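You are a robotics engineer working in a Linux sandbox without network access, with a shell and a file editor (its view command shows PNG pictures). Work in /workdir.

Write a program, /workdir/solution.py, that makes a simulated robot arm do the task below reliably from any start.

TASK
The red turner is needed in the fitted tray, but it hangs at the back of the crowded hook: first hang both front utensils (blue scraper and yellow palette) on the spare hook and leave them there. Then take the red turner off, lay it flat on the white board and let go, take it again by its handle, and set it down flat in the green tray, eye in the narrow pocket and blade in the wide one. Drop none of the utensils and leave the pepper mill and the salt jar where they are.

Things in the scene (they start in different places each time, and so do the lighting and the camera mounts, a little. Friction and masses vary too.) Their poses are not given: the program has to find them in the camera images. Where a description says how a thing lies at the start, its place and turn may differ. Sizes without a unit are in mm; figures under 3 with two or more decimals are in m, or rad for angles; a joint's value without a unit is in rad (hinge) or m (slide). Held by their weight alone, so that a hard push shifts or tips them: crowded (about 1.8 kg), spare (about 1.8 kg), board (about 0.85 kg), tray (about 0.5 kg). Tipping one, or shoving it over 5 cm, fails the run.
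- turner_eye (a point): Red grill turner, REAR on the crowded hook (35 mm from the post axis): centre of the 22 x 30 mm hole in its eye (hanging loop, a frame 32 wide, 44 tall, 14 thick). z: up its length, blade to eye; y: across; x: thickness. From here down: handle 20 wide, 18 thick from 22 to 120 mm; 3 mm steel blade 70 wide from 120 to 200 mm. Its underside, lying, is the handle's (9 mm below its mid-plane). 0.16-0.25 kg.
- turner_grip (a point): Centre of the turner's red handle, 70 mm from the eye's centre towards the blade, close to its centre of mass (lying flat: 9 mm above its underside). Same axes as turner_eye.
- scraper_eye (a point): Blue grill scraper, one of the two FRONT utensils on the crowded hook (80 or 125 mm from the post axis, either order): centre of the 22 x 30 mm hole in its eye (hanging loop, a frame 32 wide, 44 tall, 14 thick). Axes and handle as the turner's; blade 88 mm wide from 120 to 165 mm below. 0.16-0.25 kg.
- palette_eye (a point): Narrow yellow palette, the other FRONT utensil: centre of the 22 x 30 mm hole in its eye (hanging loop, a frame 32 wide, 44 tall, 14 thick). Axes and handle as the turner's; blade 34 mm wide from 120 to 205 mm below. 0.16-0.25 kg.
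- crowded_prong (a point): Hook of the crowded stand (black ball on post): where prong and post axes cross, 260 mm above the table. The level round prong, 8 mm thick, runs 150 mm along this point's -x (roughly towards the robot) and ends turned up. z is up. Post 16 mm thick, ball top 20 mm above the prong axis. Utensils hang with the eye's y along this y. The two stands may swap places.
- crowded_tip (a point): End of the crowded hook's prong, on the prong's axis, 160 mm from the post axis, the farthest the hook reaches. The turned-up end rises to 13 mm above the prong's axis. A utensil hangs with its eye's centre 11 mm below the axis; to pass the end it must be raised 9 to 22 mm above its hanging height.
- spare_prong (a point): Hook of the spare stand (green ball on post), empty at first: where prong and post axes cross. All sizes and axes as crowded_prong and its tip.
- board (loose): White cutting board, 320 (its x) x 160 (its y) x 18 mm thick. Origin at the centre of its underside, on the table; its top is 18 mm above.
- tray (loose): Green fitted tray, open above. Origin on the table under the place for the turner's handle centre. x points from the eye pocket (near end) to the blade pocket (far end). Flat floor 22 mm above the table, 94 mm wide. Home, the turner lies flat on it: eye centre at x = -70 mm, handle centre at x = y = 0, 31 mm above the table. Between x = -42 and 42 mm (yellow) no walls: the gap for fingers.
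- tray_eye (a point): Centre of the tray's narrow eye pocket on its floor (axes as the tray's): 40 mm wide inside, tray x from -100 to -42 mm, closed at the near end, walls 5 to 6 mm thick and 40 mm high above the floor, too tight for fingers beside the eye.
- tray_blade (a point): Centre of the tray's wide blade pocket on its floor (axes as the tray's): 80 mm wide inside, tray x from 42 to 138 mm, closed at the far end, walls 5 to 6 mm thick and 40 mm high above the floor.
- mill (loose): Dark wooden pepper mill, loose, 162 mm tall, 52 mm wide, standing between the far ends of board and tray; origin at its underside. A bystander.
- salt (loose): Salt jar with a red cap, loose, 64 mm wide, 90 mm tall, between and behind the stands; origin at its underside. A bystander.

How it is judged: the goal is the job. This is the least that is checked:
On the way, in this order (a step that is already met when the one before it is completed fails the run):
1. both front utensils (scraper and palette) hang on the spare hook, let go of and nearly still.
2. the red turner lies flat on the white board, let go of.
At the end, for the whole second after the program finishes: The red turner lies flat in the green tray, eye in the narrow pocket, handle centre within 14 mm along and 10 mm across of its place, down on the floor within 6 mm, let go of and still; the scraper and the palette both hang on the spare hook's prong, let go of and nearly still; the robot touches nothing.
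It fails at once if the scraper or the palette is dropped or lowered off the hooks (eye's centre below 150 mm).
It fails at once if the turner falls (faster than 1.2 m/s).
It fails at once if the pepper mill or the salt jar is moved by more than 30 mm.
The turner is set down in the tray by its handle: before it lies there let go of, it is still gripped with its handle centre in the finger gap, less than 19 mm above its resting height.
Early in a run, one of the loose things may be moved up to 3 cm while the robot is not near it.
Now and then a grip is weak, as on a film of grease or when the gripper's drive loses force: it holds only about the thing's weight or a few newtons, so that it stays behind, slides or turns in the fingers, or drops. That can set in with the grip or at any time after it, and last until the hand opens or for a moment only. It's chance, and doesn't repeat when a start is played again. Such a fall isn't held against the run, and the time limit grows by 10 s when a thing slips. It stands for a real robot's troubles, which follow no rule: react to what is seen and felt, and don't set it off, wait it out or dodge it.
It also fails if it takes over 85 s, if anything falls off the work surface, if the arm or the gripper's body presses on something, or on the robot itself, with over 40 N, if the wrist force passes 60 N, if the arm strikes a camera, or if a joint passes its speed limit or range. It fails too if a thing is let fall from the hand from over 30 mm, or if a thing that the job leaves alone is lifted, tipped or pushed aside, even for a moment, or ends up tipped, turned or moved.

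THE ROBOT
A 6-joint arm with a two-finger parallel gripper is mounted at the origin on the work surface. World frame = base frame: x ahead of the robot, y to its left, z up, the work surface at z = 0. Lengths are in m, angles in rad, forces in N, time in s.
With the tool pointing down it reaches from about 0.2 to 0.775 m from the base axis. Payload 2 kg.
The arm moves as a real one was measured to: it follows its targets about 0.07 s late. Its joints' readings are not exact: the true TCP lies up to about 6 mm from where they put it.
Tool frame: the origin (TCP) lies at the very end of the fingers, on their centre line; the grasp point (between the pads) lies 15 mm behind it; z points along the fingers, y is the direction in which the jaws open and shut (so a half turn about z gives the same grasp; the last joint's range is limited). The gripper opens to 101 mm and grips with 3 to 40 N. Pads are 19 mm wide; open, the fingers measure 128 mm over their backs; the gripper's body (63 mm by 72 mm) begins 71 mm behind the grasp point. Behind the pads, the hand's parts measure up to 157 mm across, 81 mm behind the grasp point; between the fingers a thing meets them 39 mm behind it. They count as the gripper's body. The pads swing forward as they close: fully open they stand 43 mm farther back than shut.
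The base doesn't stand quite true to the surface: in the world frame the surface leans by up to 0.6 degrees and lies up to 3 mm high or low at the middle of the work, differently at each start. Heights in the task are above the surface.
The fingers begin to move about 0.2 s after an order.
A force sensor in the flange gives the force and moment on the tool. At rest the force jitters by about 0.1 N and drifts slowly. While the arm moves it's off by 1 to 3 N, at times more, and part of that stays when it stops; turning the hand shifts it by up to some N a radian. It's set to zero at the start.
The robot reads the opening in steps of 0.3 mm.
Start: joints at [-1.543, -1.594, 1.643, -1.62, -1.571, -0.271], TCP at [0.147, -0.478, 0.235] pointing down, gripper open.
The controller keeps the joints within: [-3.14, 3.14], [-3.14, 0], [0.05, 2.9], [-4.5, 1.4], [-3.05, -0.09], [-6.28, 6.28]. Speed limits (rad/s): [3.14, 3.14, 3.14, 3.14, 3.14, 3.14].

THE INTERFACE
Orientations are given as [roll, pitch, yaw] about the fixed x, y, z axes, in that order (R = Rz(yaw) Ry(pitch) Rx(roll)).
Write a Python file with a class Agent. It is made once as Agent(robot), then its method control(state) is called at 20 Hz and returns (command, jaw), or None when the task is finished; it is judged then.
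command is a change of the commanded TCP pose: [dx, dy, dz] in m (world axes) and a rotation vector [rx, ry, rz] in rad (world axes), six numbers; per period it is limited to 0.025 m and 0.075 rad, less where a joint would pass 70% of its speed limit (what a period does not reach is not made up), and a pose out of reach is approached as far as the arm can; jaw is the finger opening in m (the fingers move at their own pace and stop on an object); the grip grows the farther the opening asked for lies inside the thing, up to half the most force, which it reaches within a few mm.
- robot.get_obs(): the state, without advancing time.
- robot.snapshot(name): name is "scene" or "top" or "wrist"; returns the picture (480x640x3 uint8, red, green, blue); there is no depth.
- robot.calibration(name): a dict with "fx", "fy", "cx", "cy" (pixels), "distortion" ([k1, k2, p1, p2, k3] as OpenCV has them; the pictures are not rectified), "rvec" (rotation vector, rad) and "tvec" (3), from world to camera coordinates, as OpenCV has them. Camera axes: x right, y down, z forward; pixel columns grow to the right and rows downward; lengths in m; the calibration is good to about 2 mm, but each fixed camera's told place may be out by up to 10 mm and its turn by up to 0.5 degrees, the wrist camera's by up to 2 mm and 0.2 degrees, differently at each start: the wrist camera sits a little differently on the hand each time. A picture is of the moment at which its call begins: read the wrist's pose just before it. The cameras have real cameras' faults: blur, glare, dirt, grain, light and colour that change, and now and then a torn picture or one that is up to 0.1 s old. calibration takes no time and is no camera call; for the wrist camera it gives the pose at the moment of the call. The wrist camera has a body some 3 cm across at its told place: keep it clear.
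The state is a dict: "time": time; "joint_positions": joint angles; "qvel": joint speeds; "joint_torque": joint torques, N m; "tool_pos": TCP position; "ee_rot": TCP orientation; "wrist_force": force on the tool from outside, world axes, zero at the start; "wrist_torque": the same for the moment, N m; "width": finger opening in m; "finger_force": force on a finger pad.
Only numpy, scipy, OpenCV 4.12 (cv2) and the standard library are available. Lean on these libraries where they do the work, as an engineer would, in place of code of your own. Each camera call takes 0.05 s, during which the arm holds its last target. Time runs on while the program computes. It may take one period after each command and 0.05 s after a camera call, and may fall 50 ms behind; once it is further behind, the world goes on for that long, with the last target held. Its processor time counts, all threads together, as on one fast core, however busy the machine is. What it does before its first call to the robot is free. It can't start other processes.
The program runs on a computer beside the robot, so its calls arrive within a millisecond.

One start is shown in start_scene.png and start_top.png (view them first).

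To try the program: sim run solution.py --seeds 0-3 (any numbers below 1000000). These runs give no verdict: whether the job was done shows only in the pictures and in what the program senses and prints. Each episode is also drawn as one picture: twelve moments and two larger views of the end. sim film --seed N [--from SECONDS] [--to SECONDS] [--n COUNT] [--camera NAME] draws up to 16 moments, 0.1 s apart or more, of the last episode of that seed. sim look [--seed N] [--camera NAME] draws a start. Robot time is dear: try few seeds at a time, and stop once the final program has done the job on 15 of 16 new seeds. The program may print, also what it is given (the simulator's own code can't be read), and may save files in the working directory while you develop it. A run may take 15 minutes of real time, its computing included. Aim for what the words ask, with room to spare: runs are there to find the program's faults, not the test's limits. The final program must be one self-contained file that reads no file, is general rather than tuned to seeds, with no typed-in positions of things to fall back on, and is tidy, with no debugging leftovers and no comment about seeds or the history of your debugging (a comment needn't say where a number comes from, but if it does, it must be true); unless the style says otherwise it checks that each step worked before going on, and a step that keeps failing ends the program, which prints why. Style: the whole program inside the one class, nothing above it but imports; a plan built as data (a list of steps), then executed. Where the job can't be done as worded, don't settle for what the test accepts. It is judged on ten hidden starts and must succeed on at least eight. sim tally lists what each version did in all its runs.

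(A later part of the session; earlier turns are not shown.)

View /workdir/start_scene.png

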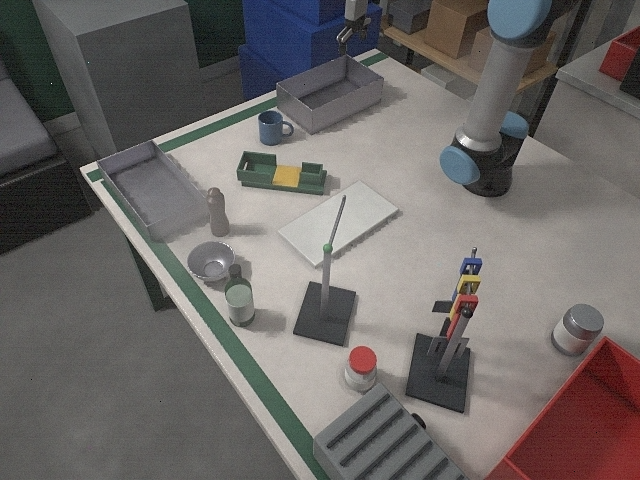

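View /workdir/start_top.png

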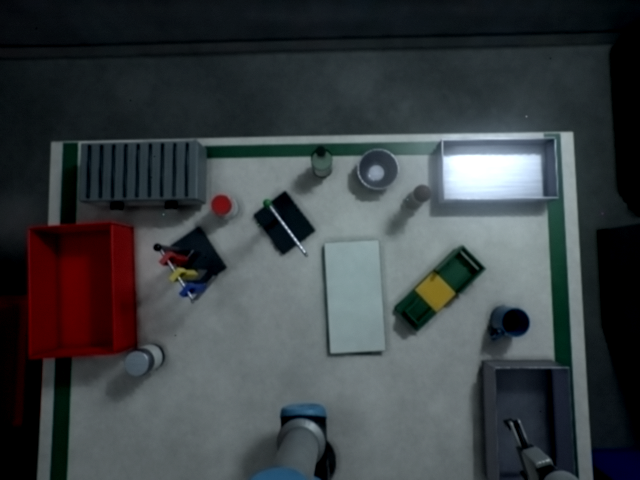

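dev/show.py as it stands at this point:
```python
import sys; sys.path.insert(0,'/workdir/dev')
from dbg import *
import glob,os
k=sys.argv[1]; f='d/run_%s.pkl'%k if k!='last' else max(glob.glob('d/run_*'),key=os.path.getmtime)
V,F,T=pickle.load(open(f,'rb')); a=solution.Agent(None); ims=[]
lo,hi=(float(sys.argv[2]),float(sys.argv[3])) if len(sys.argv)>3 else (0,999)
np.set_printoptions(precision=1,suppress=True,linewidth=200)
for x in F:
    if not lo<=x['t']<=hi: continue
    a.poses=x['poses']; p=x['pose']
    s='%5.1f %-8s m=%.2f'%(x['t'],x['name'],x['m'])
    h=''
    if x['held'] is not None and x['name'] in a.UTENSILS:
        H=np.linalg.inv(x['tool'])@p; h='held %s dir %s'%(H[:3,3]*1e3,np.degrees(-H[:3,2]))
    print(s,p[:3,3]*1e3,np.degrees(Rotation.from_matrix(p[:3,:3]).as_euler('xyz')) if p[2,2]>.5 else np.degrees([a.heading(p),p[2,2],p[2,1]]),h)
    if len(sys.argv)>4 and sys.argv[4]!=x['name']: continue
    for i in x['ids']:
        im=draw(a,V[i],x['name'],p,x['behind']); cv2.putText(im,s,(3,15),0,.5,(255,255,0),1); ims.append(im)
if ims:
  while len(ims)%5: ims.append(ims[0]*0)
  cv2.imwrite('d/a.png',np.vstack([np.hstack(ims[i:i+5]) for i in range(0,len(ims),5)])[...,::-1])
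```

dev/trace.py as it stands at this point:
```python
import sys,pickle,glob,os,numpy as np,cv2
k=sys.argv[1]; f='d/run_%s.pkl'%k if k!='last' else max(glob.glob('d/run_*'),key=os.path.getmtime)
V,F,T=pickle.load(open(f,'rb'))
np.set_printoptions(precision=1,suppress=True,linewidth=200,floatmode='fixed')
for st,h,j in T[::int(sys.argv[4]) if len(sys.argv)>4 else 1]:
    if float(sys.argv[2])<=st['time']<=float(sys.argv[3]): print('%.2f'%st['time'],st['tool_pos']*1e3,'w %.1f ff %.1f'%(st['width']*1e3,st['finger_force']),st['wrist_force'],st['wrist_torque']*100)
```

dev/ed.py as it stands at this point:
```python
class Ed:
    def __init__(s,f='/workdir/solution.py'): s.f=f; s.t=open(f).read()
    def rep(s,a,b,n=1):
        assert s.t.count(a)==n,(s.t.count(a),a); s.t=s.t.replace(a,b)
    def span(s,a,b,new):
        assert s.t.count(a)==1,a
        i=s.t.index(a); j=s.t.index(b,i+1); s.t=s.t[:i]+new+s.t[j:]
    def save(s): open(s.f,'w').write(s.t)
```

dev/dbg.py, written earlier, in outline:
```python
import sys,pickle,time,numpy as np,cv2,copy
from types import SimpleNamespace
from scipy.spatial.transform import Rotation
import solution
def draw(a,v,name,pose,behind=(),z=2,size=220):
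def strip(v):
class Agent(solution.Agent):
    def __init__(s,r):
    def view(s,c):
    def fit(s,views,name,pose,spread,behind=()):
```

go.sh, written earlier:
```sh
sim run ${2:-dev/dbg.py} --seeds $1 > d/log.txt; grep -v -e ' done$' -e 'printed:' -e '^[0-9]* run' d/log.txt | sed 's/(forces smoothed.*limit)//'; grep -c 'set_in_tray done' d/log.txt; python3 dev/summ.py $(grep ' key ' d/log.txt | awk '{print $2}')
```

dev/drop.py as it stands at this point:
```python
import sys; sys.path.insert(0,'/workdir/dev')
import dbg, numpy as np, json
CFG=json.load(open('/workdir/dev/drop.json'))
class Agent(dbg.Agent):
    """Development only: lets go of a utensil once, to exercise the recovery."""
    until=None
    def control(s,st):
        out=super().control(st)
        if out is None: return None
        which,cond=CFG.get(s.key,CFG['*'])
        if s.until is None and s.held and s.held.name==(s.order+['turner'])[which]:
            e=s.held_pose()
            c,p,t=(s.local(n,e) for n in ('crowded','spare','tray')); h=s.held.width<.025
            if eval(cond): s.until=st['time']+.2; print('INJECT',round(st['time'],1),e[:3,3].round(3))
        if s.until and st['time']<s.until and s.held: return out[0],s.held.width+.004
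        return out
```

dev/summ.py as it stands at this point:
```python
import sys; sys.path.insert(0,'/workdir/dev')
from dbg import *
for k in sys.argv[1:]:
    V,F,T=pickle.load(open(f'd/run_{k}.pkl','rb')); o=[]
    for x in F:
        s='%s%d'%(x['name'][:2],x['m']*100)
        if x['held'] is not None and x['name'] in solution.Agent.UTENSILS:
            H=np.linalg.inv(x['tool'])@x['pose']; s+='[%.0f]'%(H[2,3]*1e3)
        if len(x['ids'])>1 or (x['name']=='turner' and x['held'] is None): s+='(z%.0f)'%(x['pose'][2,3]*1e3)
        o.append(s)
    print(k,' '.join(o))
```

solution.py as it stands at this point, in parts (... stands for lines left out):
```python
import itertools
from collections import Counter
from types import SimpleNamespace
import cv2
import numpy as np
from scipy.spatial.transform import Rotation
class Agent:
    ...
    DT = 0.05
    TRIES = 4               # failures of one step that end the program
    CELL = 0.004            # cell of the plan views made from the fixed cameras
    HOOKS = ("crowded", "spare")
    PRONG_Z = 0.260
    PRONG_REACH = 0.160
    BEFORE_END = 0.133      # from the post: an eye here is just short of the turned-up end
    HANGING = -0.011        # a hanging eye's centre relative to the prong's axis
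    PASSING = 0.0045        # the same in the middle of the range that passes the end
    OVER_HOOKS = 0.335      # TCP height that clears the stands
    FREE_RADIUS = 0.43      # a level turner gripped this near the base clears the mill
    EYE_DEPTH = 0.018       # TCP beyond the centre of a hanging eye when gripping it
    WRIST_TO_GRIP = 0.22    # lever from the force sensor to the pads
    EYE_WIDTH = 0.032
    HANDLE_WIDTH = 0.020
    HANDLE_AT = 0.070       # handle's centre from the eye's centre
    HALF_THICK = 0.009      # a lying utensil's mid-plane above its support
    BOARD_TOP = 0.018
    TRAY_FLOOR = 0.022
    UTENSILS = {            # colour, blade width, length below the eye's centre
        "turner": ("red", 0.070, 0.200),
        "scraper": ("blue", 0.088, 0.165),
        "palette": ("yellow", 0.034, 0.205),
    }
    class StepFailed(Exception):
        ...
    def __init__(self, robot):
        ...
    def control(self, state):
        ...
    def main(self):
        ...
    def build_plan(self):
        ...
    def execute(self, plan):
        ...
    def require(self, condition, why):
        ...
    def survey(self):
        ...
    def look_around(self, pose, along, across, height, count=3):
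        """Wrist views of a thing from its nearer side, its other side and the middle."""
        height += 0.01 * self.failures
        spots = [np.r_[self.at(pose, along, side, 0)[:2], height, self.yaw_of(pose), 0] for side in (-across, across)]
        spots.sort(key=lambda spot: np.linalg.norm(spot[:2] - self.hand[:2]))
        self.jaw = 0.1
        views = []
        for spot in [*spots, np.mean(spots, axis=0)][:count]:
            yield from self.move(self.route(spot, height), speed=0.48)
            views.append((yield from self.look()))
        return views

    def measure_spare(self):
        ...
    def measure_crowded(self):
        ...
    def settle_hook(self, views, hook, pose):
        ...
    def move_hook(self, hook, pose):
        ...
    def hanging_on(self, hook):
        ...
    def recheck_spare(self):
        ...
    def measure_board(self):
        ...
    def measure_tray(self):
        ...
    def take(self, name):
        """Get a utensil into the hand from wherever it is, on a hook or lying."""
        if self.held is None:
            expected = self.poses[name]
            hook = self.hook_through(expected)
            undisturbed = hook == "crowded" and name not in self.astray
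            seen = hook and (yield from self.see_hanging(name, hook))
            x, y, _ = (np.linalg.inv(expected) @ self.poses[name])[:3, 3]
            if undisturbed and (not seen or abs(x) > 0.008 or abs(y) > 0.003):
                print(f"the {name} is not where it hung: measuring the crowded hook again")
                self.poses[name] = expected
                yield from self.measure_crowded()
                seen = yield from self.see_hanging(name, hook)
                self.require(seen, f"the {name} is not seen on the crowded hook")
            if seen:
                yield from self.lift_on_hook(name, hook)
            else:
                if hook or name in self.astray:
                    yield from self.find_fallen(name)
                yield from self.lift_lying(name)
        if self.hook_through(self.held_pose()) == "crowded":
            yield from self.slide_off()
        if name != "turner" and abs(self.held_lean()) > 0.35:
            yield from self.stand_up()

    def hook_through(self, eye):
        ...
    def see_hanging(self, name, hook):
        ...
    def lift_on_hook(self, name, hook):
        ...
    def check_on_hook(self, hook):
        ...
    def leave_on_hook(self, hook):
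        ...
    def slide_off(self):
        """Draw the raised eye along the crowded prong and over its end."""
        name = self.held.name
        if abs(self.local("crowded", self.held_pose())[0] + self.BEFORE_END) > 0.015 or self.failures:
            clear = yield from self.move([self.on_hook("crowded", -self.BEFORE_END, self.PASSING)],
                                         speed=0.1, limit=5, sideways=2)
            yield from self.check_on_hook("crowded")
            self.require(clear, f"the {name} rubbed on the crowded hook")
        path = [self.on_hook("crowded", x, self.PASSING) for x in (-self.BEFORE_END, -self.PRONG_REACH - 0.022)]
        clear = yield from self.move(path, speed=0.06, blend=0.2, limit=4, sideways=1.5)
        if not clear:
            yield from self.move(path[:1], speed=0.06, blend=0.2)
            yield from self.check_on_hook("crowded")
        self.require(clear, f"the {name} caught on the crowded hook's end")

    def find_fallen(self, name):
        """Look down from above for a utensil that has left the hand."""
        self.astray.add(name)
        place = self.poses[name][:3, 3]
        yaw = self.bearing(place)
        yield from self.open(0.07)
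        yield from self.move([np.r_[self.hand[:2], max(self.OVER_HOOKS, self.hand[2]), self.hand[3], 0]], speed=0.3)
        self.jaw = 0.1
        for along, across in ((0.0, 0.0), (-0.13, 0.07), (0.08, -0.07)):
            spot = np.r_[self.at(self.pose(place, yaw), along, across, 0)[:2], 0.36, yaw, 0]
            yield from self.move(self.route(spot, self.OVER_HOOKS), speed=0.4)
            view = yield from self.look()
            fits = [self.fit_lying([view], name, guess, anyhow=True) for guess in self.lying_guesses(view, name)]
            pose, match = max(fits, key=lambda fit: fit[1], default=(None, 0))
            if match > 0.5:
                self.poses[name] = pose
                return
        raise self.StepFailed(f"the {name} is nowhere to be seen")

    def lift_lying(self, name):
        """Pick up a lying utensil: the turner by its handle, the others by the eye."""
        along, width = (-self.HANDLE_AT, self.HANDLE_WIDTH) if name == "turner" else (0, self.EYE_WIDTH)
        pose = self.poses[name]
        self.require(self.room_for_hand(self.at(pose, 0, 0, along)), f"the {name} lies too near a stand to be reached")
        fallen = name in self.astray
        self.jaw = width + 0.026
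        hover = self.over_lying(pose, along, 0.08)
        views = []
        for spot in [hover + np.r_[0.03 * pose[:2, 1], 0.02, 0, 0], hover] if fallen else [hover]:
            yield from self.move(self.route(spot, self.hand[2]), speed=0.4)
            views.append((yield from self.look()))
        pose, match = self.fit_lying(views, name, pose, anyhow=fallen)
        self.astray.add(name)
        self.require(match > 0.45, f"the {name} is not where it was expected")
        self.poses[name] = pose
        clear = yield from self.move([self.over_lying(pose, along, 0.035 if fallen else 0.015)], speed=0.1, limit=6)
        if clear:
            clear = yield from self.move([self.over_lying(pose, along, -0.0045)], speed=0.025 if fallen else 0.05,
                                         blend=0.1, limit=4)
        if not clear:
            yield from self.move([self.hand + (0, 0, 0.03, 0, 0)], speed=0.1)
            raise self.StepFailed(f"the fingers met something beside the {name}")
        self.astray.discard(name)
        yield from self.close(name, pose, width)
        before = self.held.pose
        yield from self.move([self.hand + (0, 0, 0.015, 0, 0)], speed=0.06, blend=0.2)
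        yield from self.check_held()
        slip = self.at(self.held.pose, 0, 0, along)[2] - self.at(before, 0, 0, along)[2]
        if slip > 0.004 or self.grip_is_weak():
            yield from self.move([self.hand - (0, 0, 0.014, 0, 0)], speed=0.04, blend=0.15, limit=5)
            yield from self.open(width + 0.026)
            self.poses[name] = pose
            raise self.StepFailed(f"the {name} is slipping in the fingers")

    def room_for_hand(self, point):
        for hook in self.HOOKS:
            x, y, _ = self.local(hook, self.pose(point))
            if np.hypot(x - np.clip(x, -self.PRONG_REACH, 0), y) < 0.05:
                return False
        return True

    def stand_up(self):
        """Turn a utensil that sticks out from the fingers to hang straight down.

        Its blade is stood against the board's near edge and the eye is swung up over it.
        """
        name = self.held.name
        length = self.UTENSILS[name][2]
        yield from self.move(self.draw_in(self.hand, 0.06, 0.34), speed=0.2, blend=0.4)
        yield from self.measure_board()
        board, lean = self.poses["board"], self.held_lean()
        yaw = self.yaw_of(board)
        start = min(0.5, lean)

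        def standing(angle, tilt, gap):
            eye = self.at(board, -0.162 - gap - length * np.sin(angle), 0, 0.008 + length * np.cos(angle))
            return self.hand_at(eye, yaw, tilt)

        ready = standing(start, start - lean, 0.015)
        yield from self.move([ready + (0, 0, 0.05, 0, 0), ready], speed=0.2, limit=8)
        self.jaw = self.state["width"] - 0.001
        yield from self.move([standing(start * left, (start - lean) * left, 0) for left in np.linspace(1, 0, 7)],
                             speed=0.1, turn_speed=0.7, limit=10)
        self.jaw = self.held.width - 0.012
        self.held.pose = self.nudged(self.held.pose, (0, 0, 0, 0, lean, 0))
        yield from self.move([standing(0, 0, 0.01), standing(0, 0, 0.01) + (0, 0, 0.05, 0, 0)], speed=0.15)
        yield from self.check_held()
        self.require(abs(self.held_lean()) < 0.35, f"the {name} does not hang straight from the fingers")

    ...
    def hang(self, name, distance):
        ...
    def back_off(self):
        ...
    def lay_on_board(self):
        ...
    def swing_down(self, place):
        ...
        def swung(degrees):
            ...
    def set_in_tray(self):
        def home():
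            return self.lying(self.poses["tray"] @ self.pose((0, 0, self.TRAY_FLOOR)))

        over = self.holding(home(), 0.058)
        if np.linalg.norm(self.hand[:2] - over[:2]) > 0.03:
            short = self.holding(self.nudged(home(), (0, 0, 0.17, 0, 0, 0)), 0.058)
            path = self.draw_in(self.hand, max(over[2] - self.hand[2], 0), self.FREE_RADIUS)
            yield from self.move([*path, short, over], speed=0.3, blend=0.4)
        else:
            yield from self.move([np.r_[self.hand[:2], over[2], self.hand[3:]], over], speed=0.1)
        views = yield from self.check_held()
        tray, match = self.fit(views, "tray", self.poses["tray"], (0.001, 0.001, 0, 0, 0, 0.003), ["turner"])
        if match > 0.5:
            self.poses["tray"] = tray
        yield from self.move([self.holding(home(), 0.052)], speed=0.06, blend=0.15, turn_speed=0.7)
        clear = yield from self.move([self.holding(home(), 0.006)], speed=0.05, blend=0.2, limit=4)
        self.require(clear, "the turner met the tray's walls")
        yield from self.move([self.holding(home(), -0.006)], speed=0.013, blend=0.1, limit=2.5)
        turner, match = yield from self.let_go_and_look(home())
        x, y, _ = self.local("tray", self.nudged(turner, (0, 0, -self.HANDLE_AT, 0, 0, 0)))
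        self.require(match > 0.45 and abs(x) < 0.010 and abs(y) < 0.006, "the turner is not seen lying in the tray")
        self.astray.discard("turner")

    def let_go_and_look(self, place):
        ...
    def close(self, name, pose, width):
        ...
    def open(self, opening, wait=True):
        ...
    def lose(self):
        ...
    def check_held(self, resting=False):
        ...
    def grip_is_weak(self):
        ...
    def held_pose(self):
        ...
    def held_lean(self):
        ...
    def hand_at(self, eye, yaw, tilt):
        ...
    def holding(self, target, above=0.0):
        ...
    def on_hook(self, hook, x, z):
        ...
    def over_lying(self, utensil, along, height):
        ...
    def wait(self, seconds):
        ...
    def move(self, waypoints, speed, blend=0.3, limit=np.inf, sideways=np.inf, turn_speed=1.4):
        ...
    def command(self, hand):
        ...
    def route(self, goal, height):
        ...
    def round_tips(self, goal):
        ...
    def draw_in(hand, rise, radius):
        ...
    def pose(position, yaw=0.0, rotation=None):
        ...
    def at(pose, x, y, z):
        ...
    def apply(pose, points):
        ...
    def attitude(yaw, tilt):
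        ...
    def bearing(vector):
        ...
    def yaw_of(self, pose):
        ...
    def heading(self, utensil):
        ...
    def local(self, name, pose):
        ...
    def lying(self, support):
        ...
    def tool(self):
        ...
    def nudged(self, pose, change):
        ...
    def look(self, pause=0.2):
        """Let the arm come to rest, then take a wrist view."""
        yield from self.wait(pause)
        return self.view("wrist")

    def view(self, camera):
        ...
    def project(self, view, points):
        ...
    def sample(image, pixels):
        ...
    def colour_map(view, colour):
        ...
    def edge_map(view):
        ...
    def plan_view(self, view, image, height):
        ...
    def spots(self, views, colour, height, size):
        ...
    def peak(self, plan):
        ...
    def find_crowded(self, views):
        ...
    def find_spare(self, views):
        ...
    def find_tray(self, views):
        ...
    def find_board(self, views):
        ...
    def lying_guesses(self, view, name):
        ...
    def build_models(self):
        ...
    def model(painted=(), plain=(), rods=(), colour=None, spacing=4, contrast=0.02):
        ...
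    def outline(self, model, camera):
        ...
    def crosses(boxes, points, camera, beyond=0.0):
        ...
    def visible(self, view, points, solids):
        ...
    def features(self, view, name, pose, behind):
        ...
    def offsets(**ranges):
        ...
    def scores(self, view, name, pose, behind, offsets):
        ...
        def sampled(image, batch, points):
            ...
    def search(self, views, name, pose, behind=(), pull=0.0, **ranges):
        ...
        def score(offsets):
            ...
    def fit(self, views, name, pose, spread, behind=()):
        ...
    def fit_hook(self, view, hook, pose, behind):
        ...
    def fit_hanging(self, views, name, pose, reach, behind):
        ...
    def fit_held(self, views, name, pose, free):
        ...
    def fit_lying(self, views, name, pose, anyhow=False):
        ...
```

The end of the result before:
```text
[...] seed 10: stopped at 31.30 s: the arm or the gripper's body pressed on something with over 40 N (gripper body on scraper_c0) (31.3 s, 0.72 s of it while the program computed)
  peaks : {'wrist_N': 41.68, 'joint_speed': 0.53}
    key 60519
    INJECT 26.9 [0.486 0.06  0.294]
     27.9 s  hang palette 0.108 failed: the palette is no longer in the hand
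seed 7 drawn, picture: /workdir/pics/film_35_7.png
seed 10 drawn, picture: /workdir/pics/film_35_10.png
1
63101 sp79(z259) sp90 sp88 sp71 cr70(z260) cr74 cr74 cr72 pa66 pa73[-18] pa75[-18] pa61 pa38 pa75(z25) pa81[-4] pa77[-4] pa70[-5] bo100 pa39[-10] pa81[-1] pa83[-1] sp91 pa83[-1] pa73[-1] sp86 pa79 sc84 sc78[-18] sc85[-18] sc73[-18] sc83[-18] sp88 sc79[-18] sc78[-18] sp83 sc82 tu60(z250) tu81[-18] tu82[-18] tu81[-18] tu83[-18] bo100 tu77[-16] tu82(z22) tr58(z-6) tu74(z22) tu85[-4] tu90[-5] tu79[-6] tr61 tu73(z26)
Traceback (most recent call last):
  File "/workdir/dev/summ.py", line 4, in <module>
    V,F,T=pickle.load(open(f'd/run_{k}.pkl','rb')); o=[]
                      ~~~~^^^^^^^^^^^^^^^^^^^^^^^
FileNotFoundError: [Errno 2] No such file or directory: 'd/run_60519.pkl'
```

```bash
cd /workdir; grep -A14 'key 63101' d/log.txt; python3 dev/show.py 63101 13 34 | cut -c1-130;  python3 dev/trace.py 63101 22.5 28 4; sim film --seed 7 --from 20 --to 31 --n 12 --camera scene; sim film --seed 10 --from 27 --to 31.3 --n 9 --camera scene
```

View /workdir/pics/film_35_10.png

View /workdir/d/a.png

```text
    key 63101
      0.1 s  survey done
      4.5 s  measure_spare done
      7.3 s  measure_crowded done
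     12.2 s  take palette done
    INJECT 12.8 [0.383 0.163 0.297]
     13.7 s  hang palette 0.06 failed: the palette is no longer in the hand
     29.9 s  take palette done
     37.6 s  hang palette 0.06 done
     43.7 s  take scraper done
     50.8 s  hang scraper 0.108 done
     57.4 s  take turner done
     64.9 s  lay_on_board done
     67.1 s  measure_tray done
     71.7 s  take turner done
 15.1 palette  m=0.61 [ 473.4 -148.9   31.6] [87.2 -4.1 -0.7] 
 15.1 palette  m=0.38 [489.  -56.7  -4.1] [-97.  -12.1   0.6] 
 18.1 palette  m=0.75 [ 469.4 -151.8   25.2] [86.4  0.4  0.4] 
 21.4 palette  m=0.81 [ 469.4 -152.6   25.2] [86.4  0.1  1.3] held [ 0.8 -0.  -4.4] dir [-57.3  -0.    0. ]
 22.2 palette  m=0.77 [ 469.3 -152.5   39.9] [86.1  0.6 -0.8] held [ 0.8 -0.1 -4.3] dir [-57.3  -0.2   0.6]
 25.6 palette  m=0.71 [412.5 -89.5 275.2] [-5.9  2.1 -0.3] held [ 0.7  0.1 -5.4] dir [-57.3  -0.3   2. ]
 25.6 board    m=1.00 [530.5 -97.5  -0. ] [ 0.   0.  -6.9] 
 29.9 palette  m=0.39 [359.5 -77.7 267.4] [ 0.1 -0.5 -6.9] held [  0.8  -1.  -10. ] dir [-0.5  0.1 57.3]
 29.9 palette  m=0.81 [349.7 -75.7 258.1] [-0.2 -5.7 -6.8] held [10.7 -0.1 -0.7] dir [-5.7 -0.2 57. ]
 31.6 palette  m=0.84 [484.  129.6 335.4] [-0.3 -5.7 37.4] held [10.7  0.1 -0.7] dir [-5.7 -0.3 57. ]
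 31.6 spare    m=0.91 [658.8 112.9 259.4] [ 0.  -0.  37.1] 
 33.3 palette  m=0.83 [516.7   5.6 264.4] [-0.3 -0.2 37.7] held [10.8  0.1 -1.4] dir [-5.9 -0.3 57. ]
22.64 [ 468.9 -151.6   43.8] w 30.9 ff 19.3 [ 1.3 -0.6 -4.2] [-16.4   2.5   0.4]
22.84 [ 468.0 -151.4   76.9] w 30.9 ff 19.3 [ 1.6 -0.9 -0.9] [-23.7 -13.7  -0.2]
23.04 [ 447.1 -144.7   95.0] w 30.9 ff 19.3 [ 1.0 -1.9 -2.4] [-21.6 -10.3  -2.0]
23.24 [ 409.4 -132.4   95.6] w 30.9 ff 19.3 [ 0.3 -0.8 -1.7] [-18.2   2.4  -1.0]
23.44 [ 371.3 -120.1   95.6] w 30.9 ff 19.3 [ 0.3 -1.4 -2.8] [-18.9   2.7  -1.1]
23.64 [ 336.3 -108.7   95.6] w 30.9 ff 19.3 [-0.2 -1.3 -1.7] [-14.2  18.6   2.5]
23.84 [ 323.7 -104.7   95.7] w 30.9 ff 19.3 [ 0.4 -1.2 -2.6] [-16.4   6.6   0.6]
24.04 [ 324.2 -104.3   97.3] w 30.9 ff 19.3 [-0.5 -2.0 -3.9] [-21.6  13.3  -0.2]
24.24 [ 332.7 -102.9  113.9] w 30.9 ff 19.3 [-0.2 -2.5 -2.1] [-21.0  11.4   0.3]
24.44 [ 348.0 -100.5  143.3] w 30.9 ff 19.3 [-0.9 -3.2 -1.6] [-18.4   8.9  -0.5]
24.64 [363.7 -97.9 173.7] w 30.9 ff 19.3 [-1.3 -3.4 -1.8] [-19.8  14.9  -0.1]
24.84 [379.4 -95.3 204.1] w 30.9 ff 19.3 [-1.9 -3.8 -2.4] [-17.3  16.9   0.7]
25.04 [395.0 -92.7 234.5] w 30.9 ff 19.3 [-3.3 -4.9 -3.8] [-14.1  21.4   1.6]
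25.24 [408.6 -90.6 260.6] w 30.9 ff 19.3 [-2.0 -5.0 -0.7] [-13.1  15.1   1.0]
25.44 [413.2 -89.8 269.6] w 30.9 ff 19.3 [-2.5 -4.8 -1.8] [-10.2  20.9   2.3]
25.64 [413.3 -89.7 269.8] w 30.9 ff 19.3 [-3.0 -4.9 -1.6] [-10.4  27.2   2.7]
25.99 [406.0 -88.5 268.3] w 30.9 ff 19.3 [-2.4 -4.4 -1.9] [-10.6   3.2   4.8]
26.19 [372.0 -83.0 260.6] w 30.9 ff 19.3 [-2.0 -5.2 -2.9] [-14.0 -46.0   6.3]
26.39 [333.5 -76.7 252.0] w 30.9 ff 19.3 [-1.2 -4.2 -2.2] [ -17.7 -108.9    7.5]
26.59 [295.0 -70.5 243.4] w 30.9 ff 19.3 [-1.1 -5.2 -1.9] [ -21.8 -160.6   10.6]
26.79 [260.8 -65.1 231.3] w 30.9 ff 19.3 [-2.0 -4.3 -4.1] [ -23.3 -189.6   10.2]
26.99 [253.1 -63.8 199.2] w 30.9 ff 19.4 [-1.0 -4.5 -4.9] [ -28.4 -223.7    9.9]
27.19 [253.0 -63.8 184.5] w 30.9 ff 19.4 [-1.0 -5.0 -3.8] [ -25.8 -211.8    9.1]
27.39 [259.9 -64.6 184.5] w 30.9 ff 19.4 [-1.3 -5.1 -4.8] [ -26.5 -212.9    9.7]
27.59 [275.1 -66.5 187.3] w 30.9 ff 19.2 [-1.6 -5.2 -4.2] [ -23.2 -171.1    9.4]
27.79 [288.2 -68.1 192.7] w 30.9 ff 19.0 [-1.9 -5.8 -3.6] [ -23.5 -150.9   11.6]
27.99 [301.7 -69.7 197.2] w 30.9 ff 18.5 [-1.7 -5.1 -4.7] [ -22.6 -127.7   11.2]
picture: /workdir/pics/part_5_7.png
picture: /workdir/pics/part_6_10.png
```

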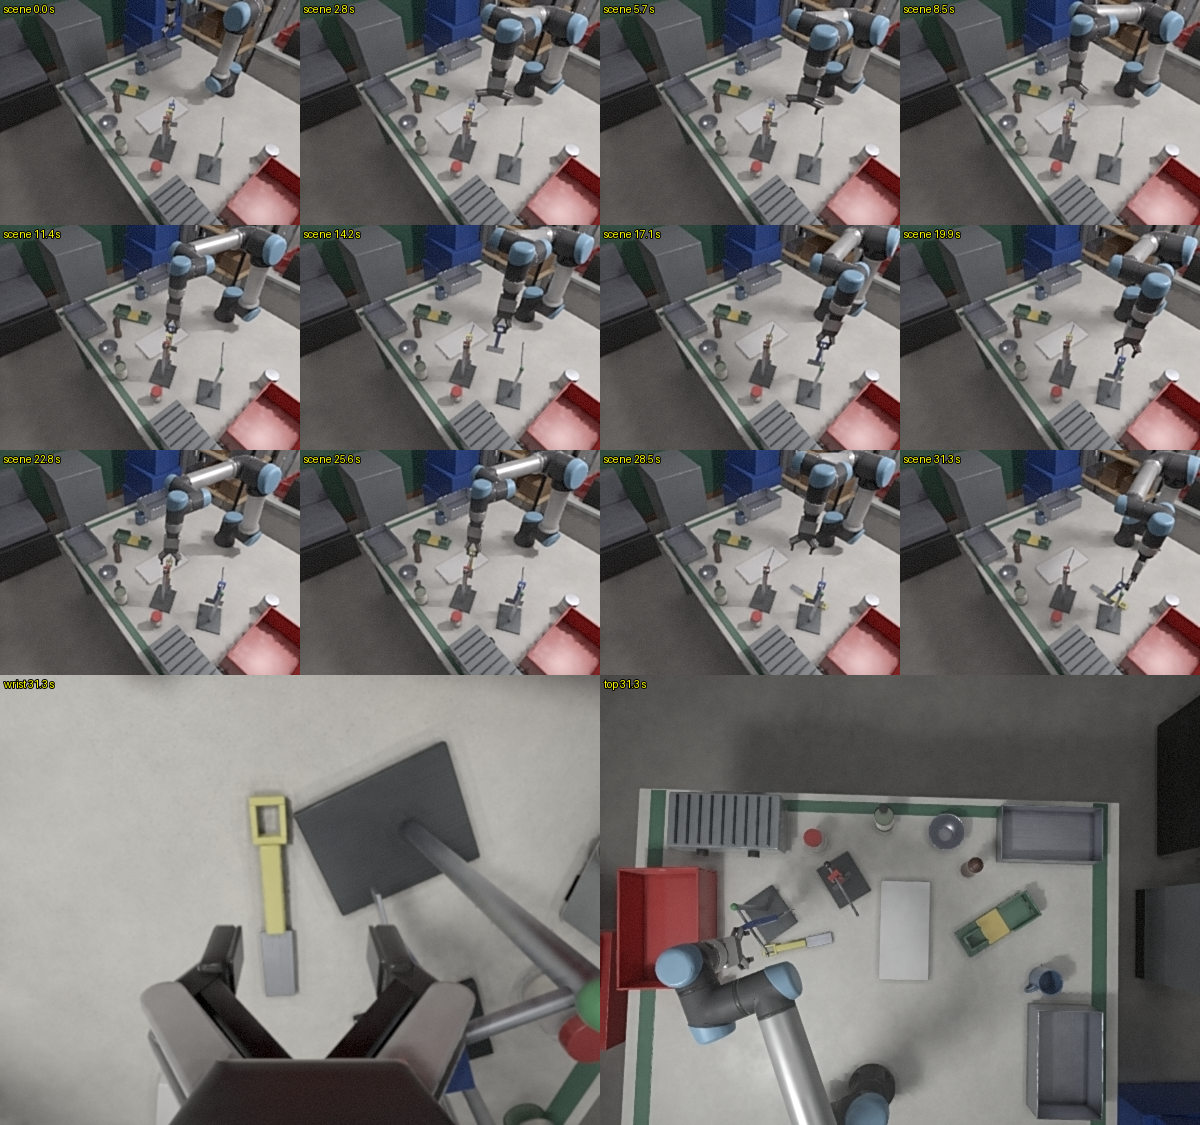

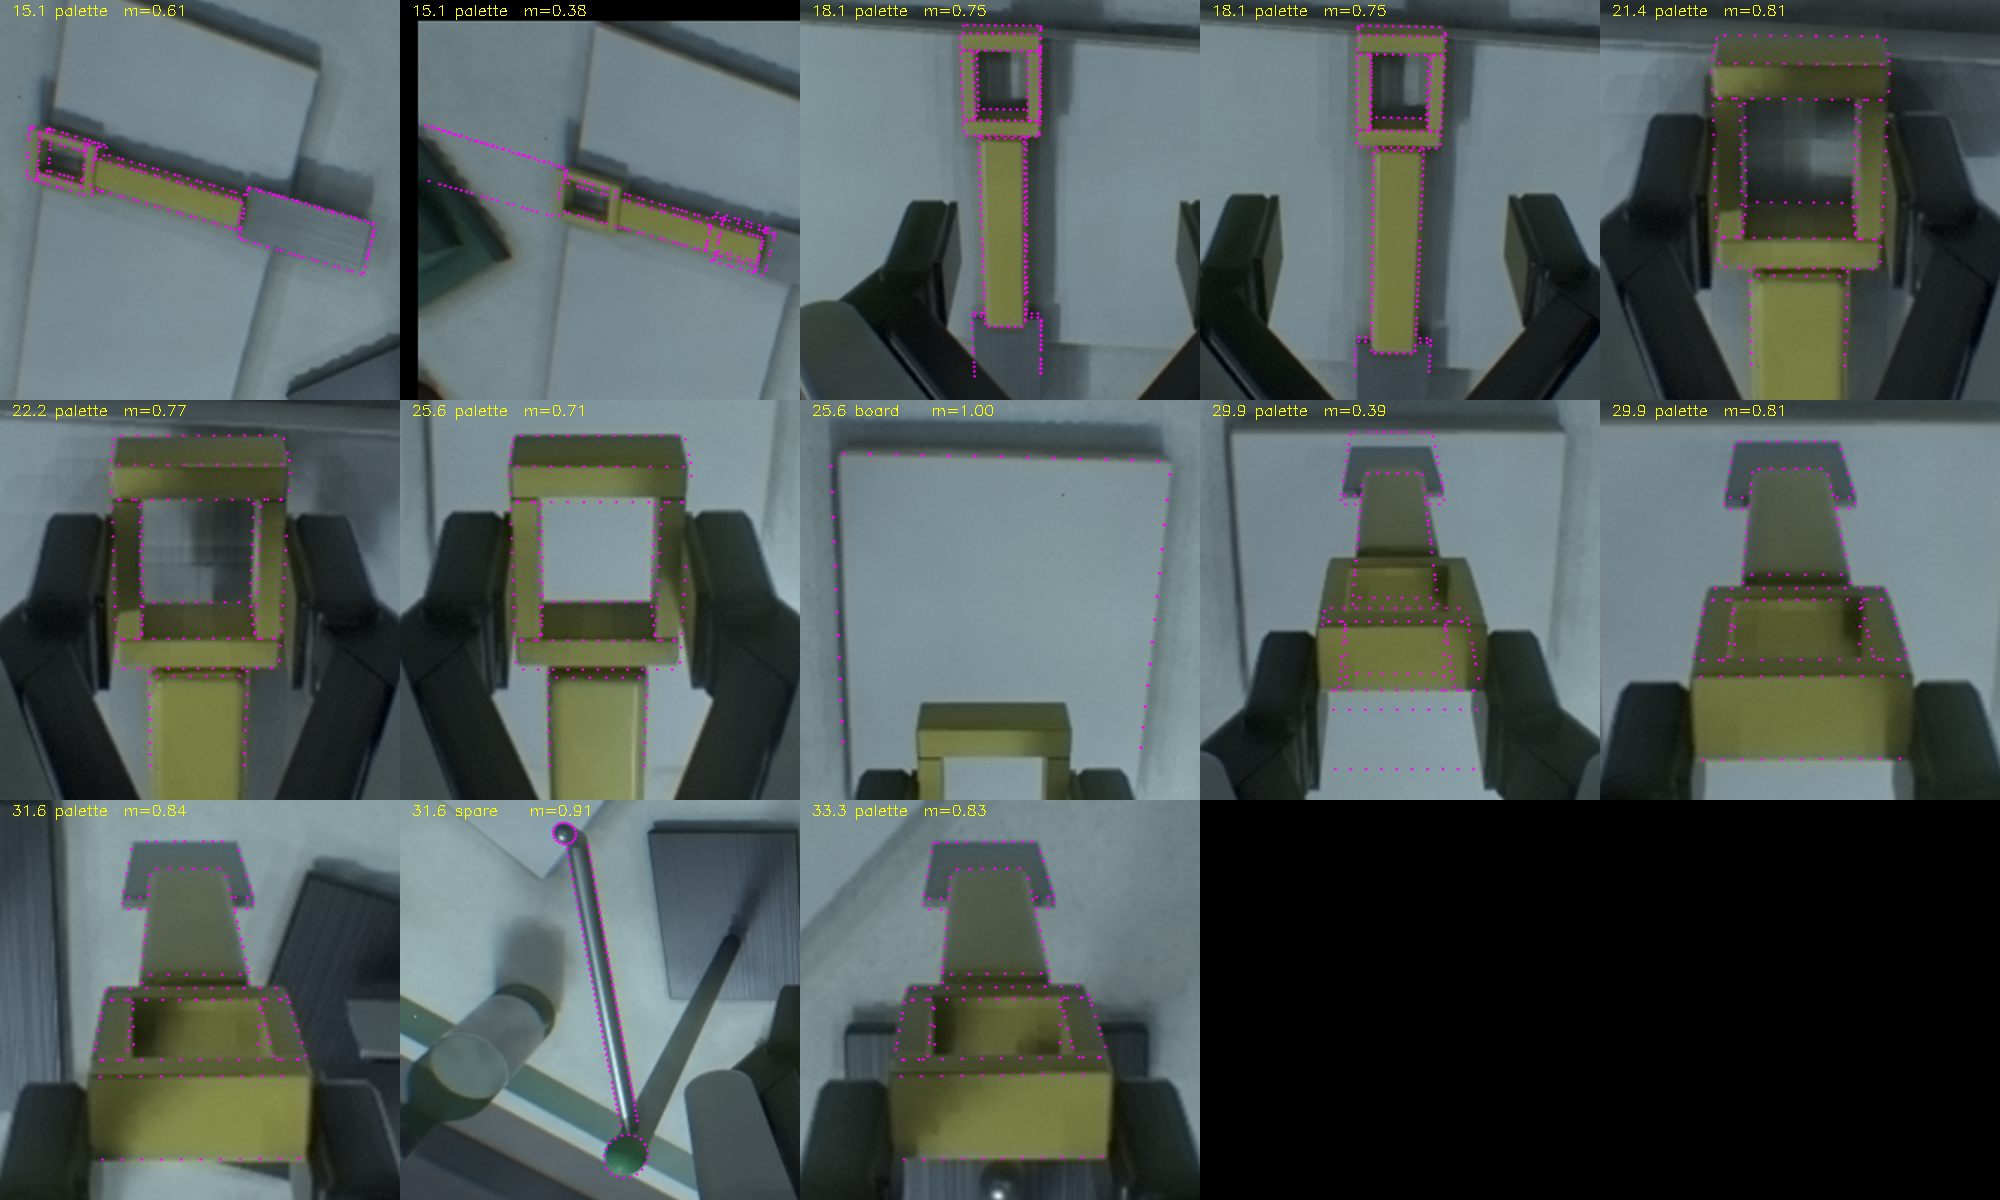

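```bash
cd /workdir; python3 - <<'E'
import sys; sys.path.insert(0,'dev')
from ed import Ed
e=Ed()
e.span('''        """Pick up a lying utensil: the turner by''','''        views = []
        for spot in [hover''','''        """Pick up a lying utensil: the turner by its handle, the others by the eye if there is room."""
        pose = self.poses[name]
        grips = [(0, self.EYE_WIDTH)] if name != "turner" else []
        grips += [(along, self.HANDLE_WIDTH) for along in (-self.HANDLE_AT, -0.095, -0.045)]
        grips = [grip for grip in grips if self.room_for(self.over_lying(pose, grip[0], 0)) > 0]
        self.require(grips, f"the {name} lies too near a stand to be reached")
        along, width = grips[0]
        fallen = name in self.astray
        self.jaw = width + 0.026
        hover = self.over_lying(pose, along, 0.08)
        aside = max((hover + np.r_[side * pose[:2, 1], 0.02, 0, 0] for side in (-0.03, 0.03)), key=self.room_for)
''')
e.rep('[hover + np.r_[0.03 * pose[:2, 1], 0.02, 0, 0], hover] if','[aside, hover] if')
e.span('    def room_for_hand','    def stand_up','''    def room_for(self, hand):
        """Clearance, seen from above, of an upright hand and its camera from the hooks and what hangs there."""
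        camera = hand[:2] - 0.096 * np.array([np.cos(hand[3]), np.sin(hand[3])])
        obstacles = []
        for hook in self.HOOKS:
            obstacles += [(self.at(self.poses[hook], x, 0, 0), 0.008) for x in np.linspace(-self.PRONG_REACH, 0, 9)]
            obstacles += [(self.poses[name][:3, 3], self.UTENSILS[name][1] / 2) for name in self.hanging_on(hook)]
        return min(np.linalg.norm(place[:2] - part) - radius - size
                   for place, radius in obstacles for part, size in ((hand[:2], 0.052), (camera, 0.03)))

    def put_in_the_open(self):
        """Carry a level utensil towards the base and put it down, to take it again by the eye."""
        name = self.held.name
        yield from self.move(self.draw_in(self.hand, 0.01, 0.33), speed=0.2)
        yield from self.move([np.r_[self.hand[:2], -0.004, self.hand[3:]]], speed=0.025, blend=0.1, limit=3)
        yield from self.open(self.EYE_WIDTH + 0.026)
        yield from self.move([self.hand + (0, 0, 0.06, 0, 0)], speed=0.25)
        yield from self.lift_lying(name)

''')
e.rep('''        if name != "turner" and abs(self.held_lean()) > 0.35:
''','''        if name != "turner" and self.held.width == self.HANDLE_WIDTH:
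            yield from self.put_in_the_open()
        if name != "turner" and abs(self.held_lean()) > 0.35:
''')
e.rep('''        name = self.held.name
        length = self.UTENSILS[name][2]
''','''        name = self.held.name
        self.require(self.held.width == self.EYE_WIDTH, f"the {name} is not held by its eye")
        length = self.UTENSILS[name][2]
''')
e.save()
E
echo '{"*":[0,"c[0]<-0.18 and abs(c[1])>0.06"],"60519":[1,"c[0]<-0.18 and abs(c[1])>0.05"],"62922":[2,"c[0]<-0.23"]}' > dev/drop.json; bash dev/go.sh 8,10 dev/drop.py
```

```text
seed 8: ran (71.27 s, 1.32 s of it while the program computed)
  peaks : {'wrist_N': 20.16, 'joint_speed': 0.54}
    key 62922
    INJECT 41.0 [0.477 0.    0.263]
     42.0 s  lay_on_board failed: the turner is no longer in the hand
seed 10: ran (34.67 s, 1.27 s of it while the program computed)
  peaks : {'wrist_N': 3.76, 'joint_speed': 0.51}
    key 60519
    INJECT 27.0 [0.486 0.06  0.294]
     27.9 s  hang palette 0.108 failed: the palette is no longer in the hand
     29.3 s  take palette failed: the palette lies too near a stand to be reached
     30.8 s  take palette failed: the palette lies too near a stand to be reached
     31.9 s  take palette failed: the palette lies too near a stand to be reached
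     33.0 s  take palette failed: the palette lies too near a stand to be reached
    giving up after 4 tries: the palette lies too near a stand to be reached
seed 8 drawn, picture: /workdir/pics/film_37_8.png
seed 10 drawn, picture: /workdir/pics/film_37_10.png
1
62922 sp76(z257) sp89 sp82 sp62 cr67(z256) cr72 cr70 cr75 pa79 pa88[-18] pa86[-18] pa86[-18] sp68 pa85[-18] pa89[-18] sp90 pa87 sc79 sc82[-18] sc86[-18] sc81[-18] sc80[-18] sp66 sc82[-18] sc79[-18] sp64 sc82 tu83(z245) tu85[-18] tu84[-18] tu87[-18] tu31(z43) tu42(z68) tu39(z6) tu68(z55) tu79(z8) tu84[-5] tu83[-4] tu88[-4] bo70 tu81(z22) tr68(z-3) tu77(z22) tu83[-4] tu86[-6] tu76[-6] tr55 tu76(z28)
60519 sp76(z260) sp85 sp79 sp65 cr70(z258) cr71 cr77 cr76 sc75 sc78[-18] sc65[-17] sc76[-18] sp81 sc79[-17] sc76[-17] sp90 sc83 pa79 pa76[-18] pa78[-18] pa78[-18] pa39 pa62 pa39 pa82 pa41 pa83 pa43 pa82
```

```bash
cd /workdir; grep -A14 'key 62922' d/log.txt | tail -6; python3 - <<'E'
import sys; sys.path.insert(0,'/workdir/dev')
from dbg import *
a=solution.Agent(None)
V,F,T=pickle.load(open('d/run_60519.pkl','rb')); x=F[-1]; a.poses=x['poses']; p=x['pose']
print(a.local('spare',p),np.degrees(a.heading(p)-a.yaw_of(a.poses['spare'])))
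for al in (0,-.045,-.07,-.095,-.11):
    h=a.over_lying(p,al,0); h2=h+(0,0,0,np.pi,0); print(al,a.room_for(h),a.room_for(h2))
E
```

View /workdir/pics/film_37_8.png

```text
    INJECT 41.0 [0.477 0.    0.263]
     42.0 s  lay_on_board failed: the turner is no longer in the hand
     51.2 s  take turner done
     57.1 s  lay_on_board done
     59.4 s  measure_tray done
     64.2 s  take turner done
[-0.11540374  0.07421461 -0.24617635] -111.26342712936803
0 -0.003218930112577366 -0.0200679057860505
-0.045 -0.02676594701654989 -0.02676594701654989
-0.07 -0.050950421925419195 -0.050950421925419195
-0.095 -0.042651545410862926 -0.042651545410862926
-0.11 -0.031367699218076674 -0.031367699218076674
```

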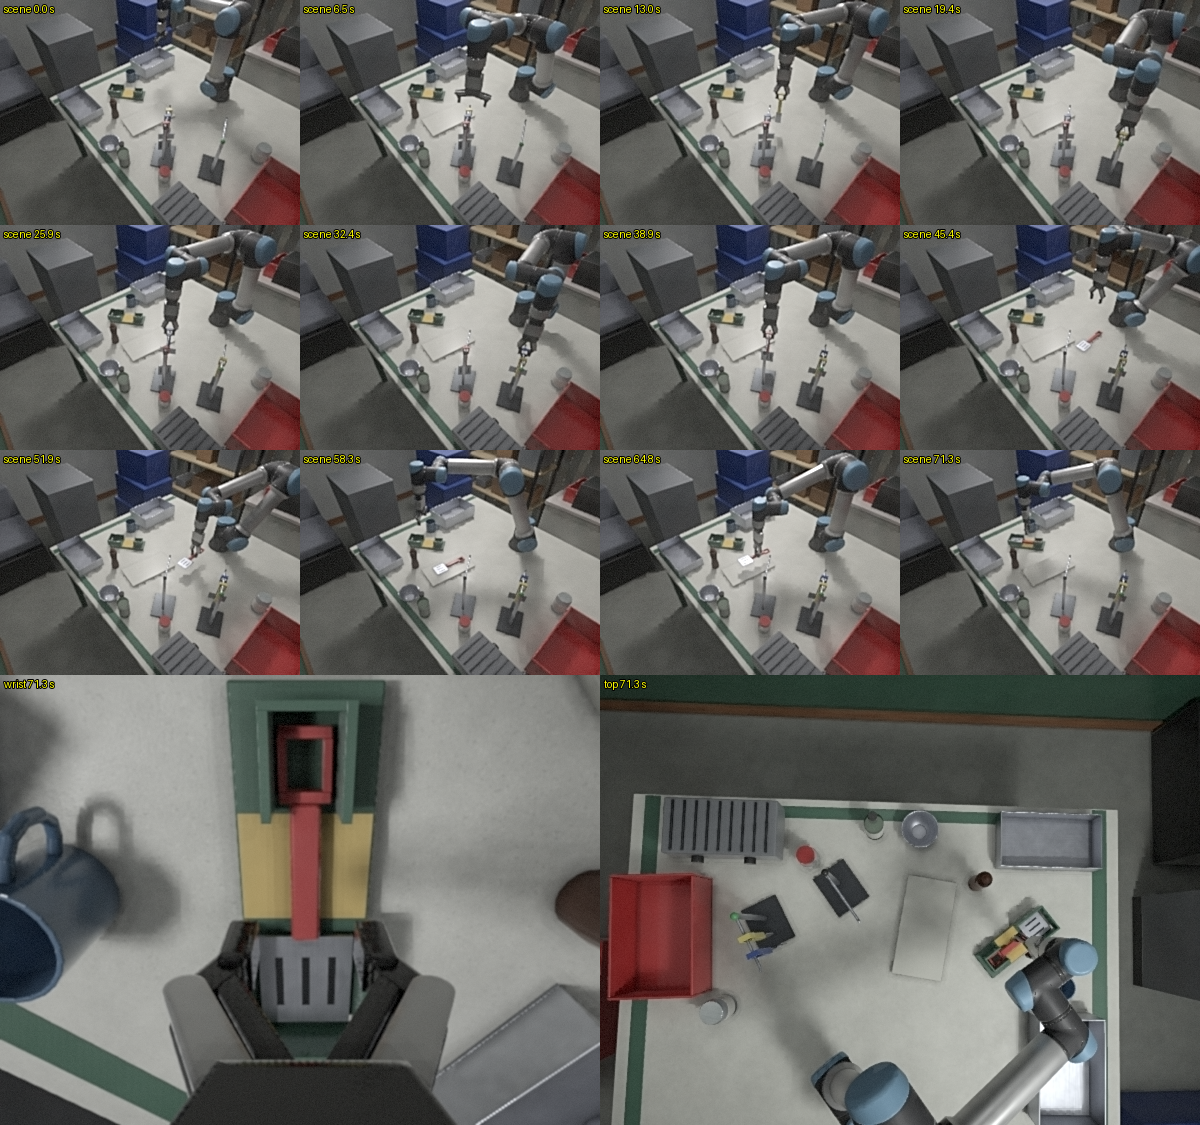

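```bash
cd /workdir; python3 - <<'E'
import sys; sys.path.insert(0,'dev')
from ed import Ed
e=Ed()
e.span('''        place = self.poses[name][:3, 3]
        yaw = self.bearing(place)''','''            view = yield from self.look()''','''        place = self.poses[name][:2, 3]
        yield from self.move([np.r_[self.hand[:2], max(self.OVER_HOOKS, self.hand[2]), self.hand[3], 0]], speed=0.3)
        self.jaw = 0.1
        for outwards, turn in ((-0.05, 0.0), (-0.17, 0.15), (0.07, -0.1)):
            radius, yaw = np.clip(np.linalg.norm(place) + outwards, 0.28, 0.68), self.bearing(place) + turn
            spot = np.array([radius * np.cos(yaw), radius * np.sin(yaw), 0.36, yaw, 0])
            yield from self.move(self.route(spot, self.OVER_HOOKS), speed=0.35)
''')
e.rep('''        if match > 0.5:
            self.poses["tray"] = tray
''','''        if match < 0.45:
            tray = self.search(views, "tray", tray, ["turner"], x=(0.02, 0.002), y=(0.02, 0.002), rz=(0.1, 0.02))
            tray, match = self.fit(views, "tray", tray, (0.002, 0.002, 0, 0, 0, 0.01), ["turner"])
        if match > 0.5:
            self.poses["tray"] = tray
''')
e.rep('''        self.require(clear, "the turner met the tray's walls")
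        yield from self.move([self.holding(home(), -0.006)], speed=0.013, blend=0.1, limit=2.5)
''','''        if clear:
            yield from self.move([self.holding(home(), -0.006)], speed=0.013, blend=0.1, limit=2.5)
        self.require(self.hand[2] < self.holding(home(), 0.010)[2], "the turner met the tray's walls")
''')
e.rep('''        """Let the arm come to rest, then take a wrist view."""
        yield from self.wait(pause)
''','''        """Let the arm come to rest, make up what a limited command left out, and take a wrist view."""
        yield from self.wait(pause)
        turn = self.attitude(*self.hand[3:]) * Rotation.from_euler("xyz", self.state["ee_rot"]).inv()
        short = np.r_[self.hand[:3] - self.state["tool_pos"], turn.as_rotvec()]
        if np.linalg.norm(short[:3]) > 0.004 or turn.magnitude() > 0.02:
            for _ in range(8):
                yield short / 8
            yield from self.wait(0.25)
''')
e.save()
e=Ed('dev/drop.py')
e.rep("    def control(s,st):","""    def room_for(s,h):
        if s.key=='63101' and s.until and not hasattr(s,'once'): s.once=1; return -1
        return super().room_for(h)
    def control(s,st):""")
e.save()
e=Ed('dev/summ.py')
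e.rep("    print(k,' '.join(o))","""    x=F[-1]; a=solution.Agent(None); a.poses=x['poses']
    print(k,' '.join(o),'END',(a.local('tray',a.nudged(x['pose'],(0,0,-.07,0,0,0)))*1e3).round(1),round(np.degrees(a.heading(x['pose'])-a.yaw_of(a.poses['tray'])),1))""")
e.save()
E
echo '{"*":[0,"c[0]<-0.18 and abs(c[1])>0.06"],"62494":[2,"h and abs(t[0]+0.07)<0.01 and abs(t[1])<0.01 and t[2]<0.075"],"63549":[2,"h and -0.13<t[0] and abs(t[1])<0.02"]}' > dev/drop.json; bash dev/go.sh 5,6,7 dev/drop.py;  grep -A14 'key 63101' d/log.txt
```

```text
seed 5: ran (73.16 s, 1.16 s of it while the program computed)
  peaks : {'wrist_N': 10.95, 'joint_speed': 0.62}
    key 62494
    INJECT 57.9 [ 0.496 -0.35   0.066]
     58.9 s  set_in_tray failed: the turner is no longer in the hand
seed 6: ran (73.35 s, 1.15 s of it while the program computed)
  peaks : {'wrist_N': 13.04, 'joint_speed': 0.54}
    key 63549
      4.9 s  measure_spare failed: the views of the spare hook differ
    INJECT 58.0 [ 0.5   -0.271  0.089]
     59.1 s  set_in_tray failed: the turner is no longer in the hand
seed 7: ran (88.78 s, 1.88 s of it while the program computed)
  peaks : {'wrist_N': 19.71, 'joint_speed': 0.6}
    key 63101
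    INJECT 12.8 [0.383 0.163 0.297]
     13.7 s  hang palette 0.06 failed: the palette is no longer in the hand
     22.0 s  take palette failed: the palette is no longer in the hand
seed 5 drawn, picture: /workdir/pics/film_40_5.png
seed 6 drawn, picture: /workdir/pics/film_40_6.png
seed 7 drawn, picture: /workdir/pics/film_40_7.png
3
62494 sp77(z256) sp83 sp88 sp74 cr57(z257) cr68 cr64 cr67 pa76 pa79[-18] pa80[-18] pa80[-17] sp92 pa81[-18] pa79[-17] sp91 pa71 sc74 sc75[-18] sc81[-18] sc78[-17] sc83[-17] sp87 sc78[-17] sc80[-17] sp77 sc80 tu77(z246) tu81[-18] tu80[-17] tu77[-17] tu74[-17] bo100 tu81[-17] tu84(z20) tr66(z-8) tu82(z20) tu83[-4] tu85[-4] tu80[-4] tr58 tu42(z20) tu61(z49) tu30(z8) tu30(z-8) tu79(z23) tu83[-5] tu84[-4] tu90[-6] tr55 tu75(z23) END [-0.6  0.4 31.7] 0.4
63549 sp83(z263) sp71 sp83(z262) sp89 sp90 sp77 cr66(z261) cr70 cr71 cr67 sc68 sc66[-18] sc62[-18] sc84[-18] sp82 sc81[-18] sc83[-18] sp90 sc83 pa77 pa78[-18] pa76[-18] pa72[-18] pa82[-18] sp79 pa87[-18] pa86[-18] sp80 pa85 tu82(z250) tu75[-18] tu77[-18] tu66[-17] tu71[-18] bo67 tu72[-18] tu86(z29) tr66(z0) tu79(z29) tu82[-4] tu83[-4] tu49[2] tu56[12] tu36(z19) tu83(z20) tu73(z31) tu89[-5] tu91[-4] tu81[-4] tr59 tu79(z29) END [ 0.1 -0.3 29. ] -0.2
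63101 sp79(z259) sp90 sp88 sp71 cr71(z260) cr72 cr75 cr72 pa69 pa71[-18] pa77[-18] pa69 pa36 pa79(z23) pa70[-3] pa66 pa34 pa0 pa0 pa48 pa38 pa0 pa45 pa78(z23) pa83[-4] pa80[-4] pa78[-5] bo100 pa33[3] pa83[-5] pa83[-5] sp89 pa84[-5] pa74[-5] sp87 pa74 sc84 sc80[-18] sc85[-18] sc75[-18] sc83[-18] sp88 sc80[-18] sc78[-18] sp77 sc85 tu61(z249) tu84[-18] tu81[-18] tu83[-18] tu82[-18] bo100 tu77[-16] tu80(z22) tr59(z-5) tu74(z22) tu84[-4] tu90[-5] tu82[-6] tr57 tu71(z26) END [-0.7 -0.2 31.5] 0.2
    key 63101
      0.1 s  survey done
      4.5 s  measure_spare done
      7.3 s  measure_crowded done
     12.2 s  take palette done
    INJECT 12.8 [0.383 0.163 0.297]
     13.7 s  hang palette 0.06 failed: the palette is no longer in the hand
     22.0 s  take palette failed: the palette is no longer in the hand
     39.9 s  take palette done
     47.7 s  hang palette 0.06 done
     53.7 s  take scraper done
     60.9 s  hang scraper 0.108 done
     67.4 s  take turner done
     75.0 s  lay_on_board done
     77.2 s  measure_tray done
```

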